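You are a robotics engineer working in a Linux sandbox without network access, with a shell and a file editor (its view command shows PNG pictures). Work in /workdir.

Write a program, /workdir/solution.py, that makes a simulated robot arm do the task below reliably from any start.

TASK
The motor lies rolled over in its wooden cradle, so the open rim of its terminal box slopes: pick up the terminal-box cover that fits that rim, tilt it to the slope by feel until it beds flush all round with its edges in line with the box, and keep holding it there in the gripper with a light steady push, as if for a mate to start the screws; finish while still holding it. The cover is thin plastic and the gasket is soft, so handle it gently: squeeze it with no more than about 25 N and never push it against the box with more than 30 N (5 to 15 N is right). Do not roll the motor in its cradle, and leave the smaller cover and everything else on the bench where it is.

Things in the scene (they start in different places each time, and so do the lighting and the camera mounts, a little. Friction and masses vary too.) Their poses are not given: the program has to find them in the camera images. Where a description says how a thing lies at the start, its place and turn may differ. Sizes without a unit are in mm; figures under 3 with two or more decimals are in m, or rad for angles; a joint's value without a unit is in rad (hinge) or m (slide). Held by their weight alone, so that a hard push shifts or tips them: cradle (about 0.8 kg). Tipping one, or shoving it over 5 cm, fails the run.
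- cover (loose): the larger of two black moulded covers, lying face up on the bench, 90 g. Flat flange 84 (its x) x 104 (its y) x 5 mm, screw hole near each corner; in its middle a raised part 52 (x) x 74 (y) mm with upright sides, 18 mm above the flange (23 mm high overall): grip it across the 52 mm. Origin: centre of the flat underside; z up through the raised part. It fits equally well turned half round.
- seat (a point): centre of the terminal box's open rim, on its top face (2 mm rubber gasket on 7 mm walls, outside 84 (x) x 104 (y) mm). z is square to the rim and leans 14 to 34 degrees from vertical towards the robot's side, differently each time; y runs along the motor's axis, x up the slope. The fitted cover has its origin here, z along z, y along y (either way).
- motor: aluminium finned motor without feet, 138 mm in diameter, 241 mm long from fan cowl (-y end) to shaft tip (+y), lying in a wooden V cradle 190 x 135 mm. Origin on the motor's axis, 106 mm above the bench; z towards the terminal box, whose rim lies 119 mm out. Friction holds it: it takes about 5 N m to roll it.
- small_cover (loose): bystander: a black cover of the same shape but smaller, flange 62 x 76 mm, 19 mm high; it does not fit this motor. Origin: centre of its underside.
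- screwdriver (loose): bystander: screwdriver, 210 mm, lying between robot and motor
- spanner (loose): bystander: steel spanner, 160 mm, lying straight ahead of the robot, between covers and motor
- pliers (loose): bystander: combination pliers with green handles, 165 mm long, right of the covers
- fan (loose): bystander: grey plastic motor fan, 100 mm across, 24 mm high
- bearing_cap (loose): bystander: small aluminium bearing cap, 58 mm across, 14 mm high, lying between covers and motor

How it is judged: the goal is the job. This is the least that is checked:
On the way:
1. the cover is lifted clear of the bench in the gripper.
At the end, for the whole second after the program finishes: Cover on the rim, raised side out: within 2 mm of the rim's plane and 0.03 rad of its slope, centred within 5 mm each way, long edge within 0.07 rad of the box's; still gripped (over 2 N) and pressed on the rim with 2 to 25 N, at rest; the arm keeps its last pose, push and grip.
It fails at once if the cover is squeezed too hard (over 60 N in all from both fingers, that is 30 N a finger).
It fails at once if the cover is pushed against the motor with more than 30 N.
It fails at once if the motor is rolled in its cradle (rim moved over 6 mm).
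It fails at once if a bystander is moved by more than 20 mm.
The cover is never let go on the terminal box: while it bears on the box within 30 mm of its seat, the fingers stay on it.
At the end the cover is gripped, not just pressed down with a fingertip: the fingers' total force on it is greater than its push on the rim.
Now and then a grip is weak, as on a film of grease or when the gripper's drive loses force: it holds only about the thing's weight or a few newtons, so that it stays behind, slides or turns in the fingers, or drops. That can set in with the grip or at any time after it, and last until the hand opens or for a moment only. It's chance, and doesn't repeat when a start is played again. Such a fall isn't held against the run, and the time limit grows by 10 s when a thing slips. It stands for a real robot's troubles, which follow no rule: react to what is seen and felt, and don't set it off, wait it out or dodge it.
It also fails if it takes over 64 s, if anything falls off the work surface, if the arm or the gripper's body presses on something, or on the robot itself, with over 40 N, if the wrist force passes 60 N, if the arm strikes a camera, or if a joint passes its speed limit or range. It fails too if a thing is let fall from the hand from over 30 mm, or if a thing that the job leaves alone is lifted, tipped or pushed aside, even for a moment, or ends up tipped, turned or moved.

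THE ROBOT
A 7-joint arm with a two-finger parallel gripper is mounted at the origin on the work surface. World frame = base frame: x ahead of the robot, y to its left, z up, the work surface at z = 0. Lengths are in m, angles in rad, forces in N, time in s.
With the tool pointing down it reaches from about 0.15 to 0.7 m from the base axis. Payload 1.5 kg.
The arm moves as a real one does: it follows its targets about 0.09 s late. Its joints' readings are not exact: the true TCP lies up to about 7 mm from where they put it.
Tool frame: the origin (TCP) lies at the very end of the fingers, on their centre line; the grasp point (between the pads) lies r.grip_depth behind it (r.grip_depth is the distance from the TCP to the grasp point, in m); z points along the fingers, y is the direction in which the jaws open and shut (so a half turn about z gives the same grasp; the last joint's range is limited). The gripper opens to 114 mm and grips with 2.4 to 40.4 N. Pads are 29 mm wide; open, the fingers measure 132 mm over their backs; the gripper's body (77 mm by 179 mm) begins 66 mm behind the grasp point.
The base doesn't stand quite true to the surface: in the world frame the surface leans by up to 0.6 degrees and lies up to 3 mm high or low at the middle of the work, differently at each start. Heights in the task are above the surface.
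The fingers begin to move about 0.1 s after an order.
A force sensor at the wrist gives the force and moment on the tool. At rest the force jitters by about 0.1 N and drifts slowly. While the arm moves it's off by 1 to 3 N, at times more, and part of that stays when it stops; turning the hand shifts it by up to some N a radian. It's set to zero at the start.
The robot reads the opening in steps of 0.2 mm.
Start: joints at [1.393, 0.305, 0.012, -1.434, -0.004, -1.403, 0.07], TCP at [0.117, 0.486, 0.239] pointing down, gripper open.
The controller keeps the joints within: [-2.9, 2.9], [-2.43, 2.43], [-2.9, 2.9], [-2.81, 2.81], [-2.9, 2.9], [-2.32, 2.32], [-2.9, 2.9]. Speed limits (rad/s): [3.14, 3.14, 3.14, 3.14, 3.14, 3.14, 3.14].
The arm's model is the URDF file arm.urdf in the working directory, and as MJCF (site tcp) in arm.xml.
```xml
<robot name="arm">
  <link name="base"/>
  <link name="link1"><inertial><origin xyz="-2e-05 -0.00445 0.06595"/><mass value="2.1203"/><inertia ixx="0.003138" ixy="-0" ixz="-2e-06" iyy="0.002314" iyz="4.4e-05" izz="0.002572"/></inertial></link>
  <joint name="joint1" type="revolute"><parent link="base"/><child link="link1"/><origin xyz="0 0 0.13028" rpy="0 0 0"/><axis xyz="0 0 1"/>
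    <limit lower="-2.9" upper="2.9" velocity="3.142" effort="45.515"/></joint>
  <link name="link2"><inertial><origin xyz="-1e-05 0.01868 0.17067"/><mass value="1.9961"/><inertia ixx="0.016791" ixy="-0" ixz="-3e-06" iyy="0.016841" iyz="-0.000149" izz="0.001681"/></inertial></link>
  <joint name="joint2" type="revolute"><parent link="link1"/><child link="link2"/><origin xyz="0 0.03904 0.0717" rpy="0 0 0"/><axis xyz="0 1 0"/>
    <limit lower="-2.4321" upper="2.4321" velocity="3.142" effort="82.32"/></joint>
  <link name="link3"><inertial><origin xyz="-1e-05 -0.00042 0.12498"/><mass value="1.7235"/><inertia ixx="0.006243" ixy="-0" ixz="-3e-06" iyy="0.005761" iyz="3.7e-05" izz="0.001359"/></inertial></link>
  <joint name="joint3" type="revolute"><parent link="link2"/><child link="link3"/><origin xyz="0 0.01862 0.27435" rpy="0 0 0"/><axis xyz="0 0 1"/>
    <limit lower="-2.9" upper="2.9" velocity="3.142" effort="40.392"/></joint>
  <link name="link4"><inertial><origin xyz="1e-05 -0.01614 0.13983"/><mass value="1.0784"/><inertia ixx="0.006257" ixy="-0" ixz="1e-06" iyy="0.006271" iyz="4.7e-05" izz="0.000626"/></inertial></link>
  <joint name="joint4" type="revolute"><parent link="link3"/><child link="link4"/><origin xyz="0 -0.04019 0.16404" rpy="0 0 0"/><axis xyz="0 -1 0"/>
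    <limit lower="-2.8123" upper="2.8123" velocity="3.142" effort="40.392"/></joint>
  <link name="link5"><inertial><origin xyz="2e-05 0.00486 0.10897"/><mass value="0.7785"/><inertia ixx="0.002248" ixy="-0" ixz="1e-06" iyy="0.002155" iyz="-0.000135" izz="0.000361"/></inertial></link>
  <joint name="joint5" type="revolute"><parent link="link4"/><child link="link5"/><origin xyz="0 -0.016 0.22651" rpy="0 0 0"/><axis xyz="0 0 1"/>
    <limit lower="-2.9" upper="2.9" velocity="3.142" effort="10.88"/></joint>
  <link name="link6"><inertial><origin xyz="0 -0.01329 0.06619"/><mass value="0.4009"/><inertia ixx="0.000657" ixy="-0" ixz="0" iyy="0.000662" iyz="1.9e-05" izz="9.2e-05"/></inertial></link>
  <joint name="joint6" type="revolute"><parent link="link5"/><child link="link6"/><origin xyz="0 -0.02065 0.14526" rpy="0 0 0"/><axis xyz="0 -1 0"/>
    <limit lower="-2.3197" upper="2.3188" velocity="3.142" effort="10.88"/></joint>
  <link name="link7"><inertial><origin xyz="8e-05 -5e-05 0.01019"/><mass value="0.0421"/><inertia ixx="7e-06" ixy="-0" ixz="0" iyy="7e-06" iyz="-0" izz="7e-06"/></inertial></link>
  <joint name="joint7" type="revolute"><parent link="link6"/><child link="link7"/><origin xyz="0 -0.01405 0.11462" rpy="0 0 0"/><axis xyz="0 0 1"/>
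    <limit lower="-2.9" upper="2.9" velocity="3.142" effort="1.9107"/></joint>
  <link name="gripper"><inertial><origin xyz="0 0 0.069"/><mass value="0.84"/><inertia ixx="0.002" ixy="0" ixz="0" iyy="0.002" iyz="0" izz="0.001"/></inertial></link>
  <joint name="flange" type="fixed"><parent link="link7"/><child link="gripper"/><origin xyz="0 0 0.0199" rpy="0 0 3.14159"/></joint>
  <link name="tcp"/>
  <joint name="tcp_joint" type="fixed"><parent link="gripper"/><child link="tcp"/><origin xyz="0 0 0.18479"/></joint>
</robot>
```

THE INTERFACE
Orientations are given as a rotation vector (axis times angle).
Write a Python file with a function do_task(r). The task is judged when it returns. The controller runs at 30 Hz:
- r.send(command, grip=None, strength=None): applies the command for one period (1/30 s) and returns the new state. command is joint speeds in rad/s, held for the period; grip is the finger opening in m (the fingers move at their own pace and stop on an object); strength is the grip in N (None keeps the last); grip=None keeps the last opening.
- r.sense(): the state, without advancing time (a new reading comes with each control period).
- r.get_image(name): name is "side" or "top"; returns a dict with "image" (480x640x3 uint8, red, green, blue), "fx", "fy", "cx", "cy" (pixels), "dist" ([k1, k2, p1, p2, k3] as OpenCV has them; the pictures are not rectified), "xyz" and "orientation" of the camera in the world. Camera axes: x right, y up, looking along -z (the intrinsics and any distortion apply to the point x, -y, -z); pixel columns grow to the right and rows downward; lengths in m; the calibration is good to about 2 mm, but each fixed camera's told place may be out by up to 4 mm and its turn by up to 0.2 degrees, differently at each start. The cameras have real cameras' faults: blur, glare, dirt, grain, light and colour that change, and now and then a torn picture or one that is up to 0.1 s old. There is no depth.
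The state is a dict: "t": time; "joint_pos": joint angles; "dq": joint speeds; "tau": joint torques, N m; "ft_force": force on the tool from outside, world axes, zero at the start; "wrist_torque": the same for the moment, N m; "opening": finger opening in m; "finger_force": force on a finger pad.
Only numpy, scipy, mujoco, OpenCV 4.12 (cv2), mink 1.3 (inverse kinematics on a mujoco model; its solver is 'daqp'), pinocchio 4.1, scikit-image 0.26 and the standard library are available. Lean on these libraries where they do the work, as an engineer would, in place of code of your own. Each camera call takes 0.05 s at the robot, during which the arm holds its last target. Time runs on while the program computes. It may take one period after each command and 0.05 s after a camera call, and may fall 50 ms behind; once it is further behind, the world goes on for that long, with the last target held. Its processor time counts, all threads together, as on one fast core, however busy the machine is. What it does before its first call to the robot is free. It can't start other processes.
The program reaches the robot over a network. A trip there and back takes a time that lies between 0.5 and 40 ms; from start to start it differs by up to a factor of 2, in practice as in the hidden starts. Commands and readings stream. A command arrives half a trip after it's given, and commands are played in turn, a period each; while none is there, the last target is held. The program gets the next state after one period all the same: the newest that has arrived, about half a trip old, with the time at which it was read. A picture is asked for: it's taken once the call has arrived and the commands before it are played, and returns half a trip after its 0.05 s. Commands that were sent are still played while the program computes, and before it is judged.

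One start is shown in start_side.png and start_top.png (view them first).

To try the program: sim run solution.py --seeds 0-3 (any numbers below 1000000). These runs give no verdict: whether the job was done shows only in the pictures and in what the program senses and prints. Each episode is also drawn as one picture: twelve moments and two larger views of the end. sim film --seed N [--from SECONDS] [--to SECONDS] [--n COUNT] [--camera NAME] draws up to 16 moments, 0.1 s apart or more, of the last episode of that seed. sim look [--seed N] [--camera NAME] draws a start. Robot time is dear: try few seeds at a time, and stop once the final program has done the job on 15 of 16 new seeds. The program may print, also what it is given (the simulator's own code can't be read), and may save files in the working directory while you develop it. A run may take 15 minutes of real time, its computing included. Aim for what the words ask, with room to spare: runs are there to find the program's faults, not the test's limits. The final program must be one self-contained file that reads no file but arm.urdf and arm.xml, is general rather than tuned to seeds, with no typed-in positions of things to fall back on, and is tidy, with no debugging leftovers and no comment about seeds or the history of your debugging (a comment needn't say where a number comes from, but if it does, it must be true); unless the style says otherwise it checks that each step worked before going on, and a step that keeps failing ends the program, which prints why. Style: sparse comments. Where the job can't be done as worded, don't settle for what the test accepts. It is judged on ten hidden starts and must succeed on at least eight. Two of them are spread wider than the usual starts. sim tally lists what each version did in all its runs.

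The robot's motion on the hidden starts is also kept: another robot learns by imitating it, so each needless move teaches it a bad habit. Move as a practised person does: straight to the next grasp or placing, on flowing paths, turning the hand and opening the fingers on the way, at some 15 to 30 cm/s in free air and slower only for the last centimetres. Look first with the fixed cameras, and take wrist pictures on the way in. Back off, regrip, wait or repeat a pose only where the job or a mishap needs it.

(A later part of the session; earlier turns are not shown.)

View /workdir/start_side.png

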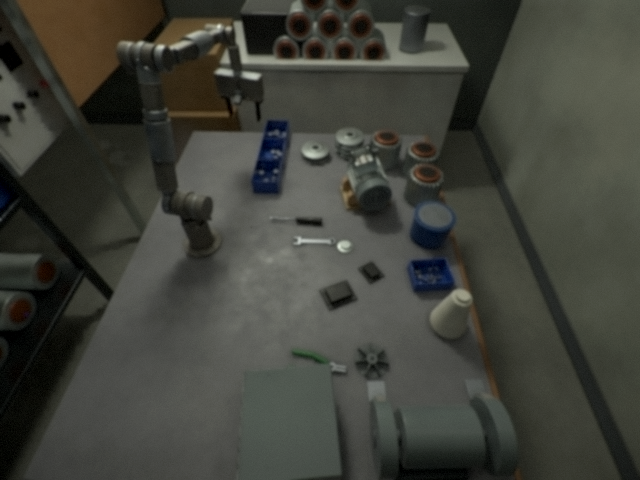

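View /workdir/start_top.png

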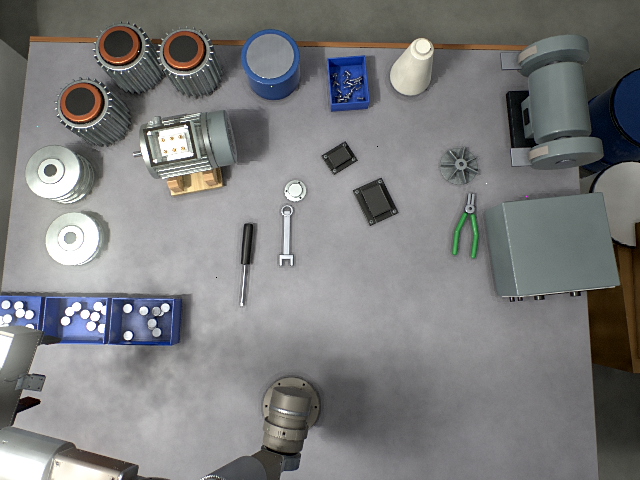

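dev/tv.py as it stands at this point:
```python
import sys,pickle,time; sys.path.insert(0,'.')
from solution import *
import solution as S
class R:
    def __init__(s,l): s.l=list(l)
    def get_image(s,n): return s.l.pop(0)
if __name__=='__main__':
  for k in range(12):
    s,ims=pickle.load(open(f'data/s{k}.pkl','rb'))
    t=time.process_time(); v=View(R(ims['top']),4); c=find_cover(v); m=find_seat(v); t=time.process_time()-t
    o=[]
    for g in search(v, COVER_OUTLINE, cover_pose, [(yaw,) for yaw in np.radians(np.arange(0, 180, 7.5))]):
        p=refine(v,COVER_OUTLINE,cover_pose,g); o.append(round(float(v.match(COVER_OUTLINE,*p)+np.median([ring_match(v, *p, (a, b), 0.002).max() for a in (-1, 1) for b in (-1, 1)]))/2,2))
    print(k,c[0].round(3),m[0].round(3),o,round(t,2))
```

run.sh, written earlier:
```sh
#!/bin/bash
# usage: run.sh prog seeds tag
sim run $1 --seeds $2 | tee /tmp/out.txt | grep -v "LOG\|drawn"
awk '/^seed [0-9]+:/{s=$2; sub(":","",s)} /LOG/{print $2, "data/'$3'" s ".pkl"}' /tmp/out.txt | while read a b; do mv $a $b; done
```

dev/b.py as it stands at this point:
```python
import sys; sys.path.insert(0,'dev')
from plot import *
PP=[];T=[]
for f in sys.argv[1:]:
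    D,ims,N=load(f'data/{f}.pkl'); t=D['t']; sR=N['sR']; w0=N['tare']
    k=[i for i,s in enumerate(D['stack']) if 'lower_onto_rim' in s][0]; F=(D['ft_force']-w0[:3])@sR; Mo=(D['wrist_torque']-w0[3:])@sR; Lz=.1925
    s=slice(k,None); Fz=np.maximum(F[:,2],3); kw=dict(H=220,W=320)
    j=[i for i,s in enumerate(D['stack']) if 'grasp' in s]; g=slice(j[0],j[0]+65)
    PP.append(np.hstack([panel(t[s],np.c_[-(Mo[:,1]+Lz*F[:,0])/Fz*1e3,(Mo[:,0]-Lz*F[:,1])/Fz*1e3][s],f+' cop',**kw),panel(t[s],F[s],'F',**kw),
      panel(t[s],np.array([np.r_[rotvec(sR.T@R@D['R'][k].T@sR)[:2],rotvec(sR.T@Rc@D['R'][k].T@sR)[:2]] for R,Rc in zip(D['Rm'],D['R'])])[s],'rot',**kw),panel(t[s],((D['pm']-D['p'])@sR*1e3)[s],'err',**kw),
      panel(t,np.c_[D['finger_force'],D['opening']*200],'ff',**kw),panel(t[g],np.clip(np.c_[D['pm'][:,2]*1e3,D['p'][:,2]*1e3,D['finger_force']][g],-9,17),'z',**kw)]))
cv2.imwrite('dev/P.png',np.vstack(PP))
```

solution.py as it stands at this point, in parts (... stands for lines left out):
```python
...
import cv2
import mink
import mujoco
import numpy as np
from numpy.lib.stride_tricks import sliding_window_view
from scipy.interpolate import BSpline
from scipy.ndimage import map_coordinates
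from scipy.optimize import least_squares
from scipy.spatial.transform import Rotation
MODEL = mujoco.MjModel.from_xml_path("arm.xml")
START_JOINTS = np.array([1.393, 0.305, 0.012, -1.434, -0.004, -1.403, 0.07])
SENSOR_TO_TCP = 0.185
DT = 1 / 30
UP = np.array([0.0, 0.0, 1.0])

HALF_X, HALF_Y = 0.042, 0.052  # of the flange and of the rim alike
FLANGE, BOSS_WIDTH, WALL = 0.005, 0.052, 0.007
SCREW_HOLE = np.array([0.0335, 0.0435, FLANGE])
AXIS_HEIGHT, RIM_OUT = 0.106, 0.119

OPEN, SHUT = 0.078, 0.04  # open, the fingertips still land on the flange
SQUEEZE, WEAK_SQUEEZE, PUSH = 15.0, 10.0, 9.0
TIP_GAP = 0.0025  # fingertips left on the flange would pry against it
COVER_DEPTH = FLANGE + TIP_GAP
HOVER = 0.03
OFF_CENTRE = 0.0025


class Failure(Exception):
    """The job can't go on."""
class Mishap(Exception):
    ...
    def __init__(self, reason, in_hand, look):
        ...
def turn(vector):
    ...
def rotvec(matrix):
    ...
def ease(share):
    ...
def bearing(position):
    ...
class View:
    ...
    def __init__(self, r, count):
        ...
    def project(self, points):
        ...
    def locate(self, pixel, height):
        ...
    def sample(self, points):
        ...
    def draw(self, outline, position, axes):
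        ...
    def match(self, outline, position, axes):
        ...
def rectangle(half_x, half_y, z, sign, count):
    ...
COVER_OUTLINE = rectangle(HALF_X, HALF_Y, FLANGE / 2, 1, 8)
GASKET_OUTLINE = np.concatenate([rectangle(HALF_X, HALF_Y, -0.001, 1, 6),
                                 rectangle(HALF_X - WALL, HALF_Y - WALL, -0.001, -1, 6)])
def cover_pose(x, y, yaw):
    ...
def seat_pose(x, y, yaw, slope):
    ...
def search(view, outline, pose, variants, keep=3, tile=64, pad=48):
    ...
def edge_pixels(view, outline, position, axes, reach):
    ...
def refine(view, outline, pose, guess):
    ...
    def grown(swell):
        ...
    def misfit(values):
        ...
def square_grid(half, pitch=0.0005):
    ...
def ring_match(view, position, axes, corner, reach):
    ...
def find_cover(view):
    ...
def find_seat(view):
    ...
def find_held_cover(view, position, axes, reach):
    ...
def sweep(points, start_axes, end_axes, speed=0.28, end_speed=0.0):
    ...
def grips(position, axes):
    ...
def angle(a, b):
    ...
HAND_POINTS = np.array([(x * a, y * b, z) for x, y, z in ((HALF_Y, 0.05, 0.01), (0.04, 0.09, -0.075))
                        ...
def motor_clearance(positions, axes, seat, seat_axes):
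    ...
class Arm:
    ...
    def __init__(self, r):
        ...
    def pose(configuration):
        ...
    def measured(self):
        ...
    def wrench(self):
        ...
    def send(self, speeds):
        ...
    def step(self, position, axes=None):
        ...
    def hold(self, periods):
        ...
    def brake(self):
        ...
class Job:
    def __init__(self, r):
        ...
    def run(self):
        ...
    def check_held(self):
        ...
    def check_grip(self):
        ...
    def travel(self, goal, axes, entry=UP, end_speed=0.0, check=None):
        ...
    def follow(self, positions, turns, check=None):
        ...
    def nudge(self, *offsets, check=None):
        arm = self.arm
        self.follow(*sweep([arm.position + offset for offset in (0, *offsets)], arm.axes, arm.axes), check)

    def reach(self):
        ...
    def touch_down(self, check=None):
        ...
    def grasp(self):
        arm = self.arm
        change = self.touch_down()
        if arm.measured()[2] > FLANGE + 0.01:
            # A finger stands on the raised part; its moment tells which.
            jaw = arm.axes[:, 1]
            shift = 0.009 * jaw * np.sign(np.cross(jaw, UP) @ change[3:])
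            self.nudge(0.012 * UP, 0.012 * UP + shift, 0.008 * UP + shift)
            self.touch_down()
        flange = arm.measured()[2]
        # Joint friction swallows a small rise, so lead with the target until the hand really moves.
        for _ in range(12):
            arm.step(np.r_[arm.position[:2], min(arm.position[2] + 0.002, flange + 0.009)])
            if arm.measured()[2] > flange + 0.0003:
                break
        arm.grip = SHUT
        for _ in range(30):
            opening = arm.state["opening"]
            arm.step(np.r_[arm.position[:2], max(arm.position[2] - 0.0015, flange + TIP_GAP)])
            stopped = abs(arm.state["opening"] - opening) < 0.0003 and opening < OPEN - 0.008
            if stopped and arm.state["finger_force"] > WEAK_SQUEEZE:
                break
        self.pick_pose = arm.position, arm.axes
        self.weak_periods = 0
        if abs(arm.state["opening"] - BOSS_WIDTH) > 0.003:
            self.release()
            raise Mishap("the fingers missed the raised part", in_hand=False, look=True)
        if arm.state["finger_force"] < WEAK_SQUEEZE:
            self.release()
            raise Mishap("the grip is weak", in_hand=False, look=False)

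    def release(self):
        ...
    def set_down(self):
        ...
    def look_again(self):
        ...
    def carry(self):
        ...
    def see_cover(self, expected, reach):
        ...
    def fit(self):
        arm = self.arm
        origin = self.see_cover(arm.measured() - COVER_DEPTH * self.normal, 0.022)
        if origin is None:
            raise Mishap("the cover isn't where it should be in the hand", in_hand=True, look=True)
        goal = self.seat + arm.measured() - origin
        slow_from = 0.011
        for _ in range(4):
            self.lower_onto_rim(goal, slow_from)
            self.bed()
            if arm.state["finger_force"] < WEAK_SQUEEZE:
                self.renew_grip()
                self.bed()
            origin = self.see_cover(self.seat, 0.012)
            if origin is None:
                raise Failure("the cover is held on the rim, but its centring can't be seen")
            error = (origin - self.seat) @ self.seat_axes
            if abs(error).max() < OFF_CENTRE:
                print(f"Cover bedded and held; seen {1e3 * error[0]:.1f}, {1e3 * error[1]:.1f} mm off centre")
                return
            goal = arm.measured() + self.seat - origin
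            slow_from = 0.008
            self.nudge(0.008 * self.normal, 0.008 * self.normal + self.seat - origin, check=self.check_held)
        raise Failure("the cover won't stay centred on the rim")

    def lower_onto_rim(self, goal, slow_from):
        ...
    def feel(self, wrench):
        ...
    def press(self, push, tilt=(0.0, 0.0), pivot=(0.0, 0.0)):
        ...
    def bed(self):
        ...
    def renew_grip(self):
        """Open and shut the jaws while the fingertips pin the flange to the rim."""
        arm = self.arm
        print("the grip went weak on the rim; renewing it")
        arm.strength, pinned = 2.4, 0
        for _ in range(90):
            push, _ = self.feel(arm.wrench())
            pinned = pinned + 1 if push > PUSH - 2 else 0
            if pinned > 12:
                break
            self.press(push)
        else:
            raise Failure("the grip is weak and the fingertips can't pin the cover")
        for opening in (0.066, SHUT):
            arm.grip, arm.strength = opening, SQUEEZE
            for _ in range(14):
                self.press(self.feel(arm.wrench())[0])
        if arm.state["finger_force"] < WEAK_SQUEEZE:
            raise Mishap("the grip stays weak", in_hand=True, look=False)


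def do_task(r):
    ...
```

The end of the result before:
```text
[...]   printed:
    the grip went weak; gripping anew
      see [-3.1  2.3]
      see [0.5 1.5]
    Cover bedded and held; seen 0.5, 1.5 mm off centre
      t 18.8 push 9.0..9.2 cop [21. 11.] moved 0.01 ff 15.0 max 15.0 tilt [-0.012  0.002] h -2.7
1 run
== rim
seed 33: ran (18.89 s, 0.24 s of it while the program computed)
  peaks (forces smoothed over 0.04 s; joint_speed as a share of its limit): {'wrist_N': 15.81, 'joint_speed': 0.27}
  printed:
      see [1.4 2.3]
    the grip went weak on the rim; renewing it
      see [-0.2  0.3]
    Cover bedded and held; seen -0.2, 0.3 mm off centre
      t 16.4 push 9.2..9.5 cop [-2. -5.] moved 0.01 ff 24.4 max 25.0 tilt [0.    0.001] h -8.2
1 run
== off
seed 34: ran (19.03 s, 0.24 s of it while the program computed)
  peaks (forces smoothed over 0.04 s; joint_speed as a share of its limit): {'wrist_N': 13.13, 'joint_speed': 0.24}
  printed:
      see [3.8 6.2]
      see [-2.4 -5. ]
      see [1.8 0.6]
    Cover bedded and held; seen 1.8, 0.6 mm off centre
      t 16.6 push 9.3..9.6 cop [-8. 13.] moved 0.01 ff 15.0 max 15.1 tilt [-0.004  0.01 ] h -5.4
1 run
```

```bash
cd /workdir; python dev/b.py f30 f31 f32 f33 f34; ls -t pics | head -5; cp pics/$(ls -t pics | grep _31.png | head -1) dev/F.png
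```

View /workdir/dev/P.png

View /workdir/dev/F.png

```text
film_29_34.png
film_28_33.png
film_27_32.png
film_26_31.png
film_25_30.png
```

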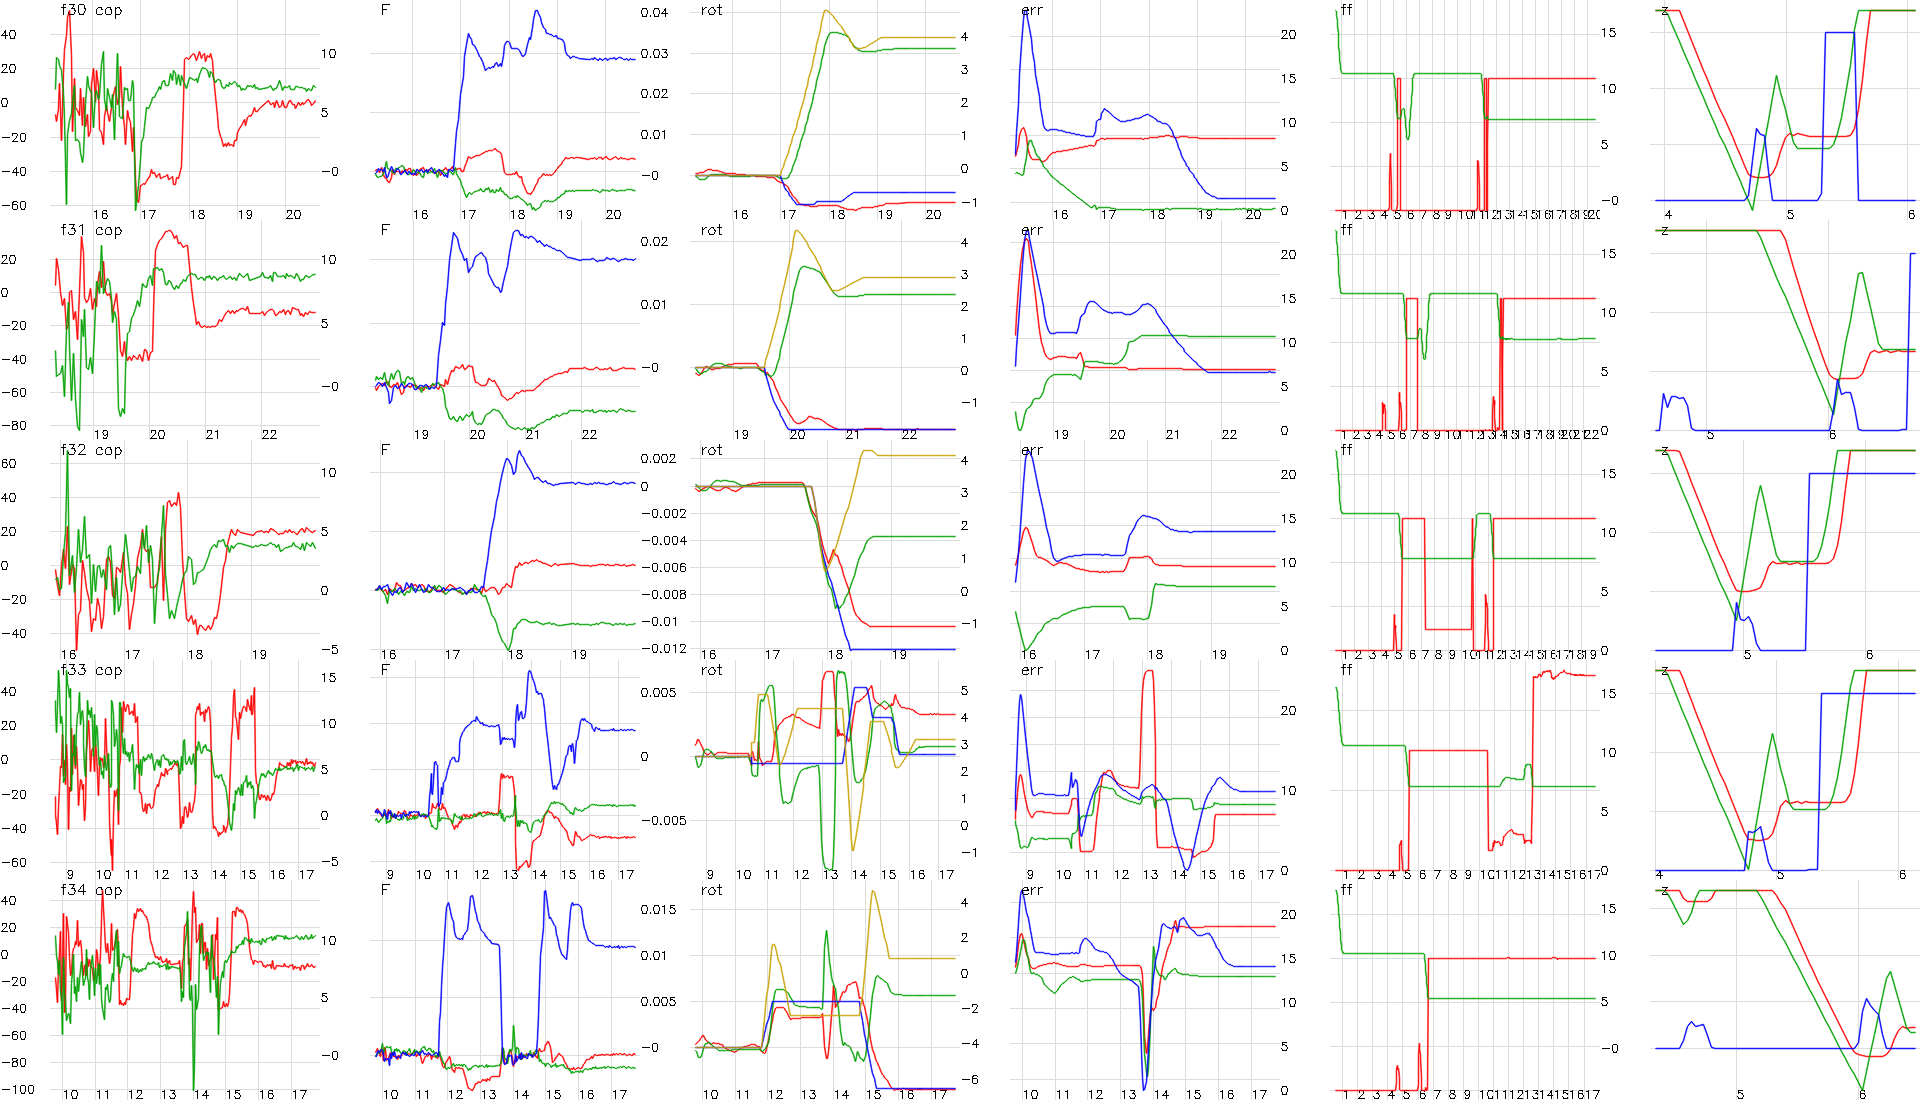

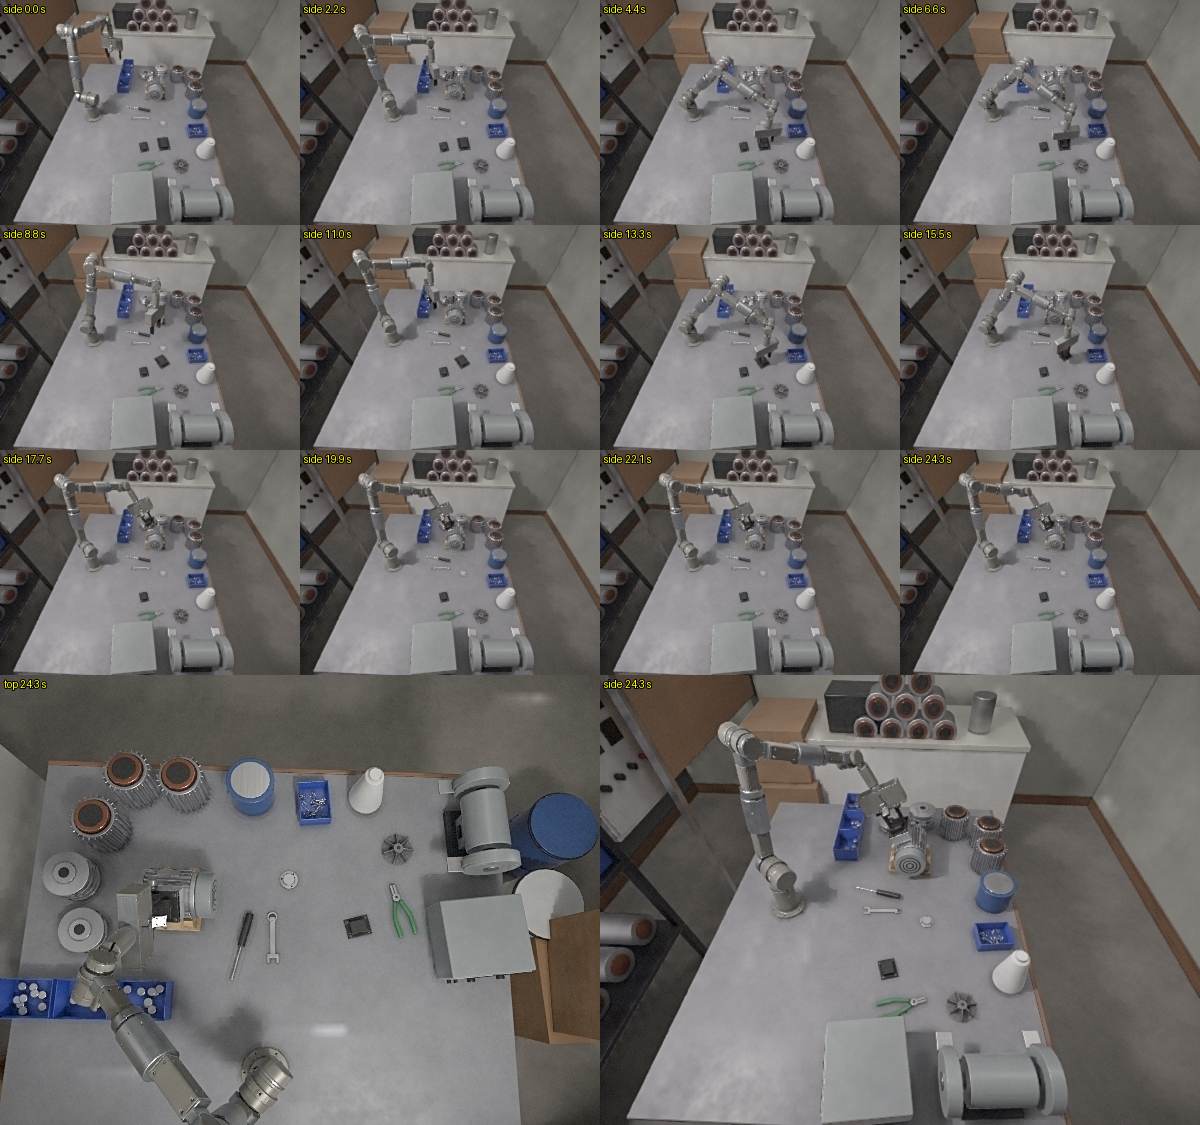

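```bash
cd /workdir; python - <<'E'
s=open('solution.py').read()
s=s.replace('''SQUEEZE, WEAK_SQUEEZE, PUSH = 15.0, 10.0, 9.0
''','''SQUEEZE, WEAK_SQUEEZE, PUSH = 15.0, 10.0, 9.0
EASED_SQUEEZE = 11.5  # for when the fingertips bear on the flange as well
''')
s=s.replace("arm.grip, arm.strength = opening, SQUEEZE","arm.grip, arm.strength = opening, EASED_SQUEEZE")
s=s.replace('''        arm.grip = SHUT
        for _ in range(30):''','''        arm.grip, arm.strength = SHUT, SQUEEZE
        for _ in range(30):''')
s=s.replace('''        arm = self.arm
        spin =''','''        arm = self.arm
        if arm.state["finger_force"] > 21:
            arm.strength = min(arm.strength, EASED_SQUEEZE)
        spin =''')
s=s.replace('''                print(f"Cover bedded and held; seen {1e3 * error[0]:.1f}, {1e3 * error[1]:.1f} mm off centre")
''','''                push, spot = self.feel(arm.wrench())
                print(f"Cover bedded and held: off centre {np.round(1e3 * error[:2], 1)} mm, push {push:.1f} N "
                      f"bearing at {np.round(1e3 * spot)} mm, squeeze {arm.state['finger_force']:.1f} N")
''')
s=s.replace('''            origin = self.see_cover(self.seat, 0.012)
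            if origin is None:
                raise Failure("the cover is held on the rim, but its centring can't be seen")
''','''            origin = self.see_cover(self.seat, 0.015)
            if origin is None:
                raise Failure("the cover is held on the rim, but its centring can't be seen")
''')
open('solution.py','w').write(s)
E
cat > dev/c.py <<'E'
import sys,pickle; sys.path.insert(0,'dev'); sys.path.insert(0,'.')
from tv import *
T=[]
for f in 'a6 a9 a20 a21 f30 f31 f32 f33 f34'.split():
    L,ims,N=pickle.load(open(f'data/{f}.pkl','rb')); v=View(R([i[2] for i in ims[-3:]]),3); G=square_grid(.015); P=[]; sc=[]
    for s in (-1,1):
        m=ring_match(v,N['sp'],N['sR'],(s,-1),.015); P.append(G.reshape(-1,3)[m.argmax()]); sc.append(round(float(m.max()),2))
    print(f,sc,'yaw %.3f'%((P[1][1]-P[0][1])/.067))
    u=v.project(N['sp']+N['sR']@[0,-.03,0]).astype(int); im=cv2.resize(cv2.cvtColor((255*(v.grey/255)**.6).astype(np.uint8),cv2.COLOR_GRAY2BGR)[u[1]-30:u[1]+30,u[0]-25:u[0]+25],None,fx=7,fy=7,interpolation=cv2.INTER_CUBIC)
    c=v.project(N['sp']+np.array([[a*HALF_X,b*HALF_Y,FLANGE] for a,b in((1,0),(1,-1),(-1,-1),(-1,0))])@N['sR'].T)
    cv2.polylines(im,[np.rint((c-u+[25.5,30.5])*7-.5).astype(np.int32)],False,(0,0,255)); T.append(im)
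cv2.imwrite('dev/T.png',np.vstack([np.hstack(T[:5]),np.hstack(T[5:]+T[:1])]))
E
python dev/c.py; sim run solution.py --seeds 100-107 | grep -v "drawn\|printed"
```

View /workdir/dev/T.png

```text
a6 [0.84, 0.8] yaw 0.000
a9 [0.89, 0.78] yaw -0.007
a20 [0.91, 0.87] yaw -0.015
a21 [0.75, 0.79] yaw 0.000
f30 [0.87, 0.87] yaw -0.015
f31 [0.86, 0.8] yaw -0.015
f32 [0.84, 0.77] yaw 0.007
f33 [0.65, 0.66] yaw 0.015
f34 [0.81, 0.78] yaw 0.000
seed 100: ran (13.71 s, 0.24 s of it while the program computed)
  peaks (forces smoothed over 0.04 s; joint_speed as a share of its limit): {'wrist_N': 10.17, 'joint_speed': 0.23}
    Cover bedded and held: off centre [ 0.6 -0.2] mm, push 9.4 N bearing at [-8.  9.] mm, squeeze 15.0 N
seed 101: ran (22.1 s, 0.32 s of it while the program computed)
  peaks (forces smoothed over 0.04 s; joint_speed as a share of its limit): {'wrist_N': 12.99, 'joint_speed': 0.28}
    the grip went weak; gripping anew
    the cover slipped out; gripping anew
    Cover bedded and held: off centre [0.6 0. ] mm, push 9.8 N bearing at [11.  9.] mm, squeeze 15.0 N
seed 102: ran (2.68 s, 0.36 s of it while the program computed)
  peaks (forces smoothed over 0.04 s; joint_speed as a share of its limit): {'wrist_N': 0.04, 'joint_speed': 0.0}
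    Stopped: can't see the large cover
seed 103: ran (15.82 s, 0.23 s of it while the program computed)
  peaks (forces smoothed over 0.04 s; joint_speed as a share of its limit): {'wrist_N': 13.55, 'joint_speed': 0.5}
    Cover bedded and held: off centre [ 1.4 -0.3] mm, push 10.0 N bearing at [14.  9.] mm, squeeze 15.0 N
seed 104: ran (13.35 s, 0.24 s of it while the program computed)
  peaks (forces smoothed over 0.04 s; joint_speed as a share of its limit): {'wrist_N': 15.13, 'joint_speed': 0.29}
    Cover bedded and held: off centre [ 0.3 -0.1] mm, push 10.0 N bearing at [ 18. -14.] mm, squeeze 15.0 N
seed 105: ran (13.43 s, 0.25 s of it while the program computed)
  peaks (forces smoothed over 0.04 s; joint_speed as a share of its limit): {'wrist_N': 12.82, 'joint_speed': 0.32}
    Cover bedded and held: off centre [ 0.8 -0.3] mm, push 10.2 N bearing at [-19.  -2.] mm, squeeze 15.0 N
seed 106: ran (14.24 s, 0.26 s of it while the program computed)
  peaks (forces smoothed over 0.04 s; joint_speed as a share of its limit): {'wrist_N': 11.65, 'joint_speed': 0.23}
    Cover bedded and held: off centre [ 0.5 -0. ] mm, push 9.0 N bearing at [ 3. -1.] mm, squeeze 15.0 N
seed 107: ran (14.81 s, 0.23 s of it while the program computed)
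  peaks (forces smoothed over 0.04 s; joint_speed as a share of its limit): {'wrist_N': 12.26, 'joint_speed': 0.3}
    Cover bedded and held: off centre [ 0.6 -0.1] mm, push 8.9 N bearing at [-5. -6.] mm, squeeze 15.0 N
8 run
```

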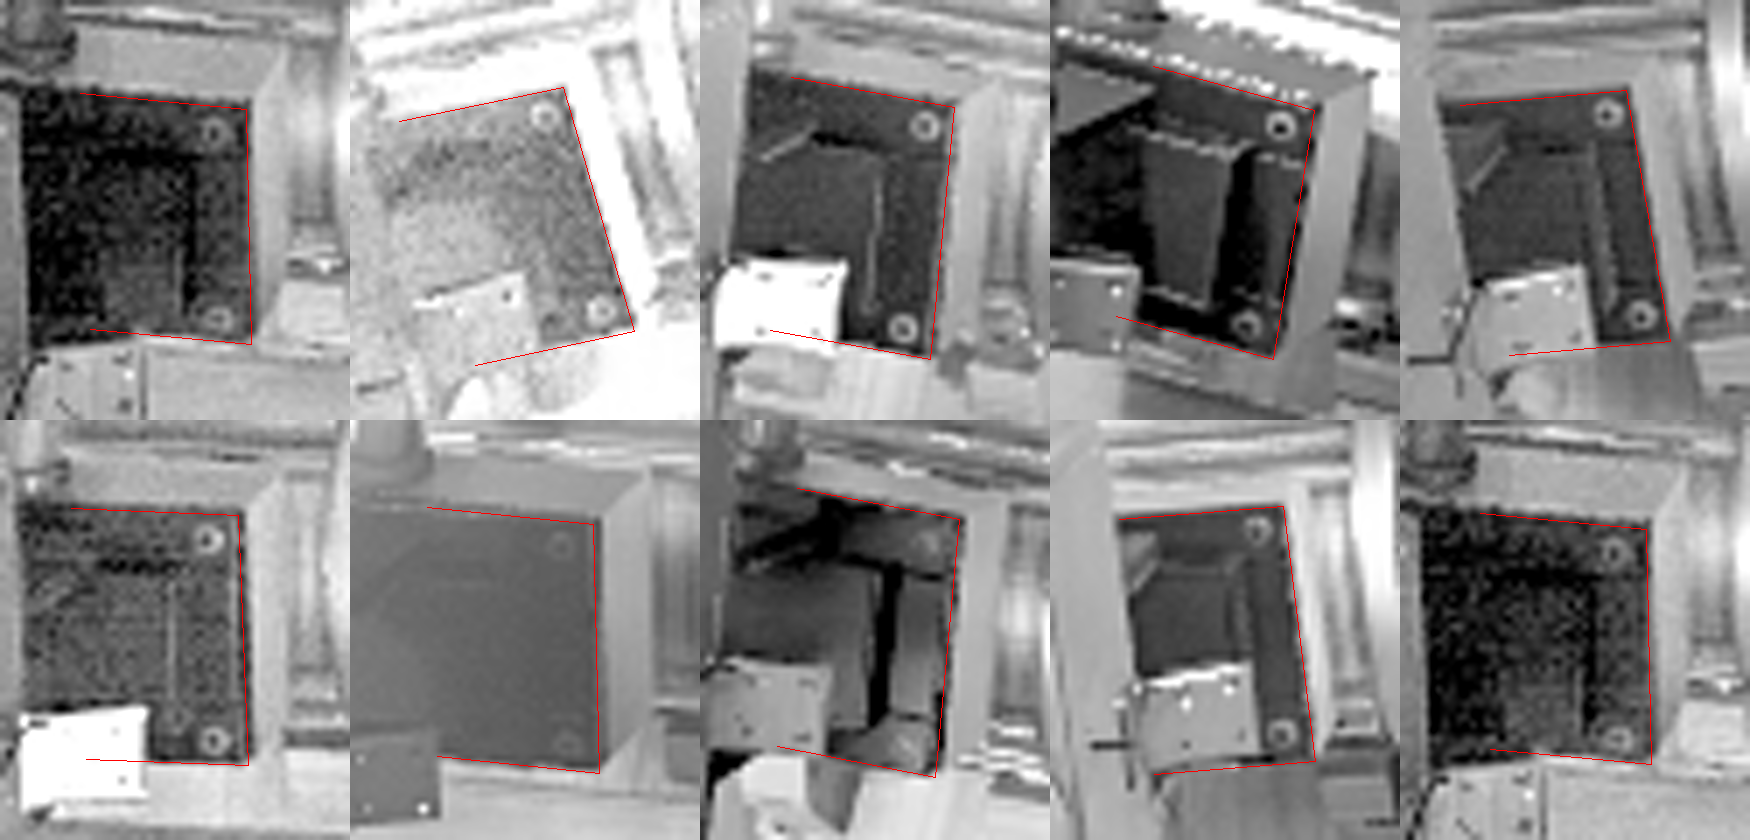

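```bash
cd /workdir; cat > dev/grab.py <<'E'
import pickle, time
def do_task(r):
    ims={'top':[r.get_image('top') for _ in range(4)]}
    name='data/g_%d.pkl'%time.time_ns()
    pickle.dump((None,ims),open(name,'wb')); print('LOG',name)
E
dev/run.sh dev/grab.py 102,200-239 s >/dev/null; cat > dev/d.py <<'E'
import sys,pickle; sys.path.insert(0,'dev'); sys.path.insert(0,'.')
from tv import *
T=[]
for k in [102,*range(200,240)]:
    s,ims=pickle.load(open(f'data/s{k}.pkl','rb')); v=View(R(ims['top']),4); o=[]
    for g in search(v, COVER_OUTLINE, cover_pose, [(yaw,) for yaw in np.radians(np.arange(0, 180, 7.5))]):
        p=refine(v,COVER_OUTLINE,cover_pose,g); o.append((round(float(v.match(COVER_OUTLINE,*p)),2),round(float(np.median([ring_match(v, *p, (a, b), 0.002).max() for a in (-1, 1) for b in (-1, 1)])),2)))
    m=find_seat(v); c=find_cover(v)
    print(k,o,c and c[0][:2].round(2),m and (round(float(v.match(GASKET_OUTLINE,*m)),2),m[0][:2].round(2),np.degrees(np.arccos(m[1][2,2])).round().item(),np.degrees(np.arctan2(-m[1][0,1],m[1][1,1])).round().item()))
    T.append(cv2.resize(ims['top'][0]['image'][80:300,100:460],None,fx=.88,fy=.88,interpolation=cv2.INTER_AREA))
    if k==102: cv2.imwrite('dev/S.png',cv2.resize(ims['top'][0]['image'][...,::-1],None,fx=2,fy=2))
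T.append(T[0]); cv2.imwrite('dev/T.png',np.vstack([np.hstack(T[i:i+6]) for i in range(0,42,6)])[...,::-1])
E
python dev/d.py
```

View /workdir/dev/S.png

View /workdir/dev/T.png

```text
102 [(0.71, 0.01), (0.71, 0.57), (0.67, 0.24)] None (0.95, array([0.53, 0.33]), 29.0, -8.0)
200 [(0.97, 0.84), (0.73, 0.21), (0.74, 0.09)] [ 0.65 -0.24] (0.97, array([0.57, 0.16]), 25.0, -13.0)
201 [(0.98, 0.87), (0.7, 0.11), (0.67, 0.23)] [ 0.65 -0.17] (0.96, array([0.59, 0.28]), 28.0, 4.0)
202 [(0.97, 0.8), (0.79, 0.27), (0.73, 0.28)] [ 0.56 -0.32] (0.84, array([0.49, 0.24]), 19.0, 8.0)
203 [(0.97, 0.82), (0.83, 0.12), (0.67, 0.33)] [ 0.68 -0.16] (0.97, array([0.57, 0.24]), 20.0, -11.0)
204 [(0.93, 0.87), (0.71, 0.08), (0.79, 0.11)] [ 0.58 -0.21] (0.96, array([0.6 , 0.19]), 14.0, -11.0)
205 [(0.96, 0.77), (0.77, 0.17), (0.96, 0.77)] [ 0.56 -0.21] (0.97, array([0.53, 0.28]), 22.0, -12.0)
206 [(0.96, 0.83), (0.71, 0.06), (0.54, 0.04)] [ 0.5  -0.18] (0.97, array([0.56, 0.27]), 34.0, -7.0)
207 [(0.95, 0.83), (0.71, 0.34), (0.65, 0.0)] [ 0.54 -0.23] (0.95, array([0.46, 0.2 ]), 30.0, 3.0)
208 [(0.94, 0.83), (0.64, 0.13), (0.63, 0.15)] [ 0.69 -0.16] (0.94, array([0.47, 0.33]), 33.0, 2.0)
209 [(0.96, 0.66), (0.82, 0.13), (0.66, 0.07)] [ 0.61 -0.15] (0.97, array([0.44, 0.33]), 18.0, -20.0)
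210 [(0.97, 0.85), (0.83, 0.16), (0.69, 0.04)] [ 0.57 -0.21] (0.98, array([0.46, 0.27]), 16.0, 19.0)
211 [(0.9, 0.78), (0.63, 0.05), (0.6, 0.29)] [ 0.67 -0.17] (0.89, array([0.63, 0.15]), 19.0, -11.0)
212 [(0.97, 0.86), (0.84, 0.15), (0.84, 0.14)] [ 0.51 -0.13] (0.9, array([0.51, 0.2 ]), 18.0, 11.0)
213 [(0.84, 0.46), (0.81, 0.09), (0.78, 0.23)] None (0.95, array([0.49, 0.31]), 24.0, -4.0)
214 [(0.97, 0.85), (0.79, 0.18), (0.69, 0.22)] [ 0.39 -0.19] (0.96, array([0.49, 0.19]), 24.0, 16.0)
215 [(0.96, 0.88), (0.75, 0.03), (0.75, 0.09)] [ 0.45 -0.26] (0.97, array([0.6 , 0.26]), 25.0, 14.0)
216 [(0.98, 0.84), (0.86, 0.12), (0.83, 0.05)] [ 0.43 -0.22] (0.96, array([0.48, 0.23]), 28.0, 4.0)
217 [(0.94, 0.81), (0.59, 0.02), (0.64, 0.0)] [ 0.61 -0.09] (0.96, array([0.56, 0.34]), 23.0, 6.0)
218 [(0.95, 0.83), (0.75, 0.05), (0.67, 0.17)] [ 0.64 -0.21] (0.84, array([0.57, 0.23]), 15.0, 6.0)
219 [(0.97, 0.89), (0.68, 0.14), (0.79, 0.25)] [ 0.58 -0.16] (0.95, array([0.52, 0.07]), 21.0, 19.0)
220 [(0.97, 0.77), (0.84, 0.29), (0.76, 0.0)] [ 0.5  -0.22] (0.96, array([0.45, 0.15]), 16.0, -8.0)
221 [(0.98, 0.82), (0.98, 0.82), (0.83, 0.09)] [ 0.59 -0.33] (0.97, array([0.59, 0.28]), 21.0, 7.0)
222 [(0.97, 0.84), (0.84, 0.17), (0.7, 0.26)] [ 0.55 -0.35] (0.93, array([0.59, 0.24]), 33.0, 15.0)
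223 [(0.97, 0.83), (0.73, 0.23), (0.7, 0.35)] [ 0.55 -0.19] (0.97, array([0.53, 0.13]), 15.0, -10.0)
224 [(0.97, 0.76), (0.72, 0.11), (0.73, 0.0)] [ 0.53 -0.14] (0.96, array([0.57, 0.25]), 31.0, -16.0)
225 [(0.88, 0.16), (0.7, 0.04), (0.58, 0.0)] None (0.96, array([0.59, 0.14]), 28.0, -11.0)
226 [(0.96, 0.86), (0.87, 0.2), (0.74, 0.0)] [ 0.45 -0.25] (0.97, array([0.59, 0.2 ]), 26.0, 13.0)
227 [(0.91, 0.72), (0.79, 0.19), (0.71, 0.07)] [ 0.6 -0.2] (0.97, array([0.6 , 0.16]), 31.0, -5.0)
228 [(0.93, 0.83), (0.74, 0.29), (0.61, 0.1)] [ 0.47 -0.21] (0.94, array([0.56, 0.12]), 29.0, -9.0)
229 [(0.98, 0.76), (0.64, 0.16), (0.61, 0.24)] [ 0.54 -0.13] (0.96, array([0.48, 0.3 ]), 27.0, -8.0)
230 [(0.98, 0.79), (0.7, 0.29), (0.51, 0.24)] [ 0.61 -0.29] (0.94, array([0.59, 0.31]), 23.0, 20.0)
231 [(0.9, 0.82), (0.78, 0.28), (0.77, 0.34)] [ 0.61 -0.13] (0.96, array([0.6 , 0.22]), 24.0, -4.0)
232 [(0.96, 0.86), (0.8, 0.19), (0.57, 0.25)] [ 0.63 -0.2 ] (0.94, array([0.46, 0.19]), 23.0, -10.0)
233 [(0.97, 0.86), (0.58, 0.14), (0.64, 0.14)] [ 0.58 -0.1 ] (0.97, array([0.57, 0.26]), 16.0, -2.0)
234 [(0.97, 0.87), (0.97, 0.87), (0.79, 0.28)] [ 0.55 -0.13] (0.98, array([0.54, 0.13]), 23.0, -8.0)
235 [(0.95, 0.82), (0.74, 0.05), (0.69, 0.11)] [ 0.38 -0.28] (0.93, array([0.56, 0.3 ]), 32.0, -16.0)
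236 [(0.94, 0.87), (0.73, 0.12), (0.74, 0.06)] [ 0.56 -0.22] (0.96, array([0.51, 0.22]), 23.0, 10.0)
237 [(0.96, 0.81), (0.79, 0.26), (0.68, 0.16)] [ 0.67 -0.18] (0.95, array([0.54, 0.15]), 31.0, 12.0)
238 [(0.92, 0.86), (0.79, 0.09), (0.65, 0.36)] [ 0.6  -0.29] (0.87, array([0.4 , 0.14]), 31.0, 4.0)
239 [(0.85, 0.8), (0.67, 0.25), (0.24, 0.07)] [ 0.62 -0.09] (0.94, array([0.52, 0.27]), 33.0, -4.0)
```

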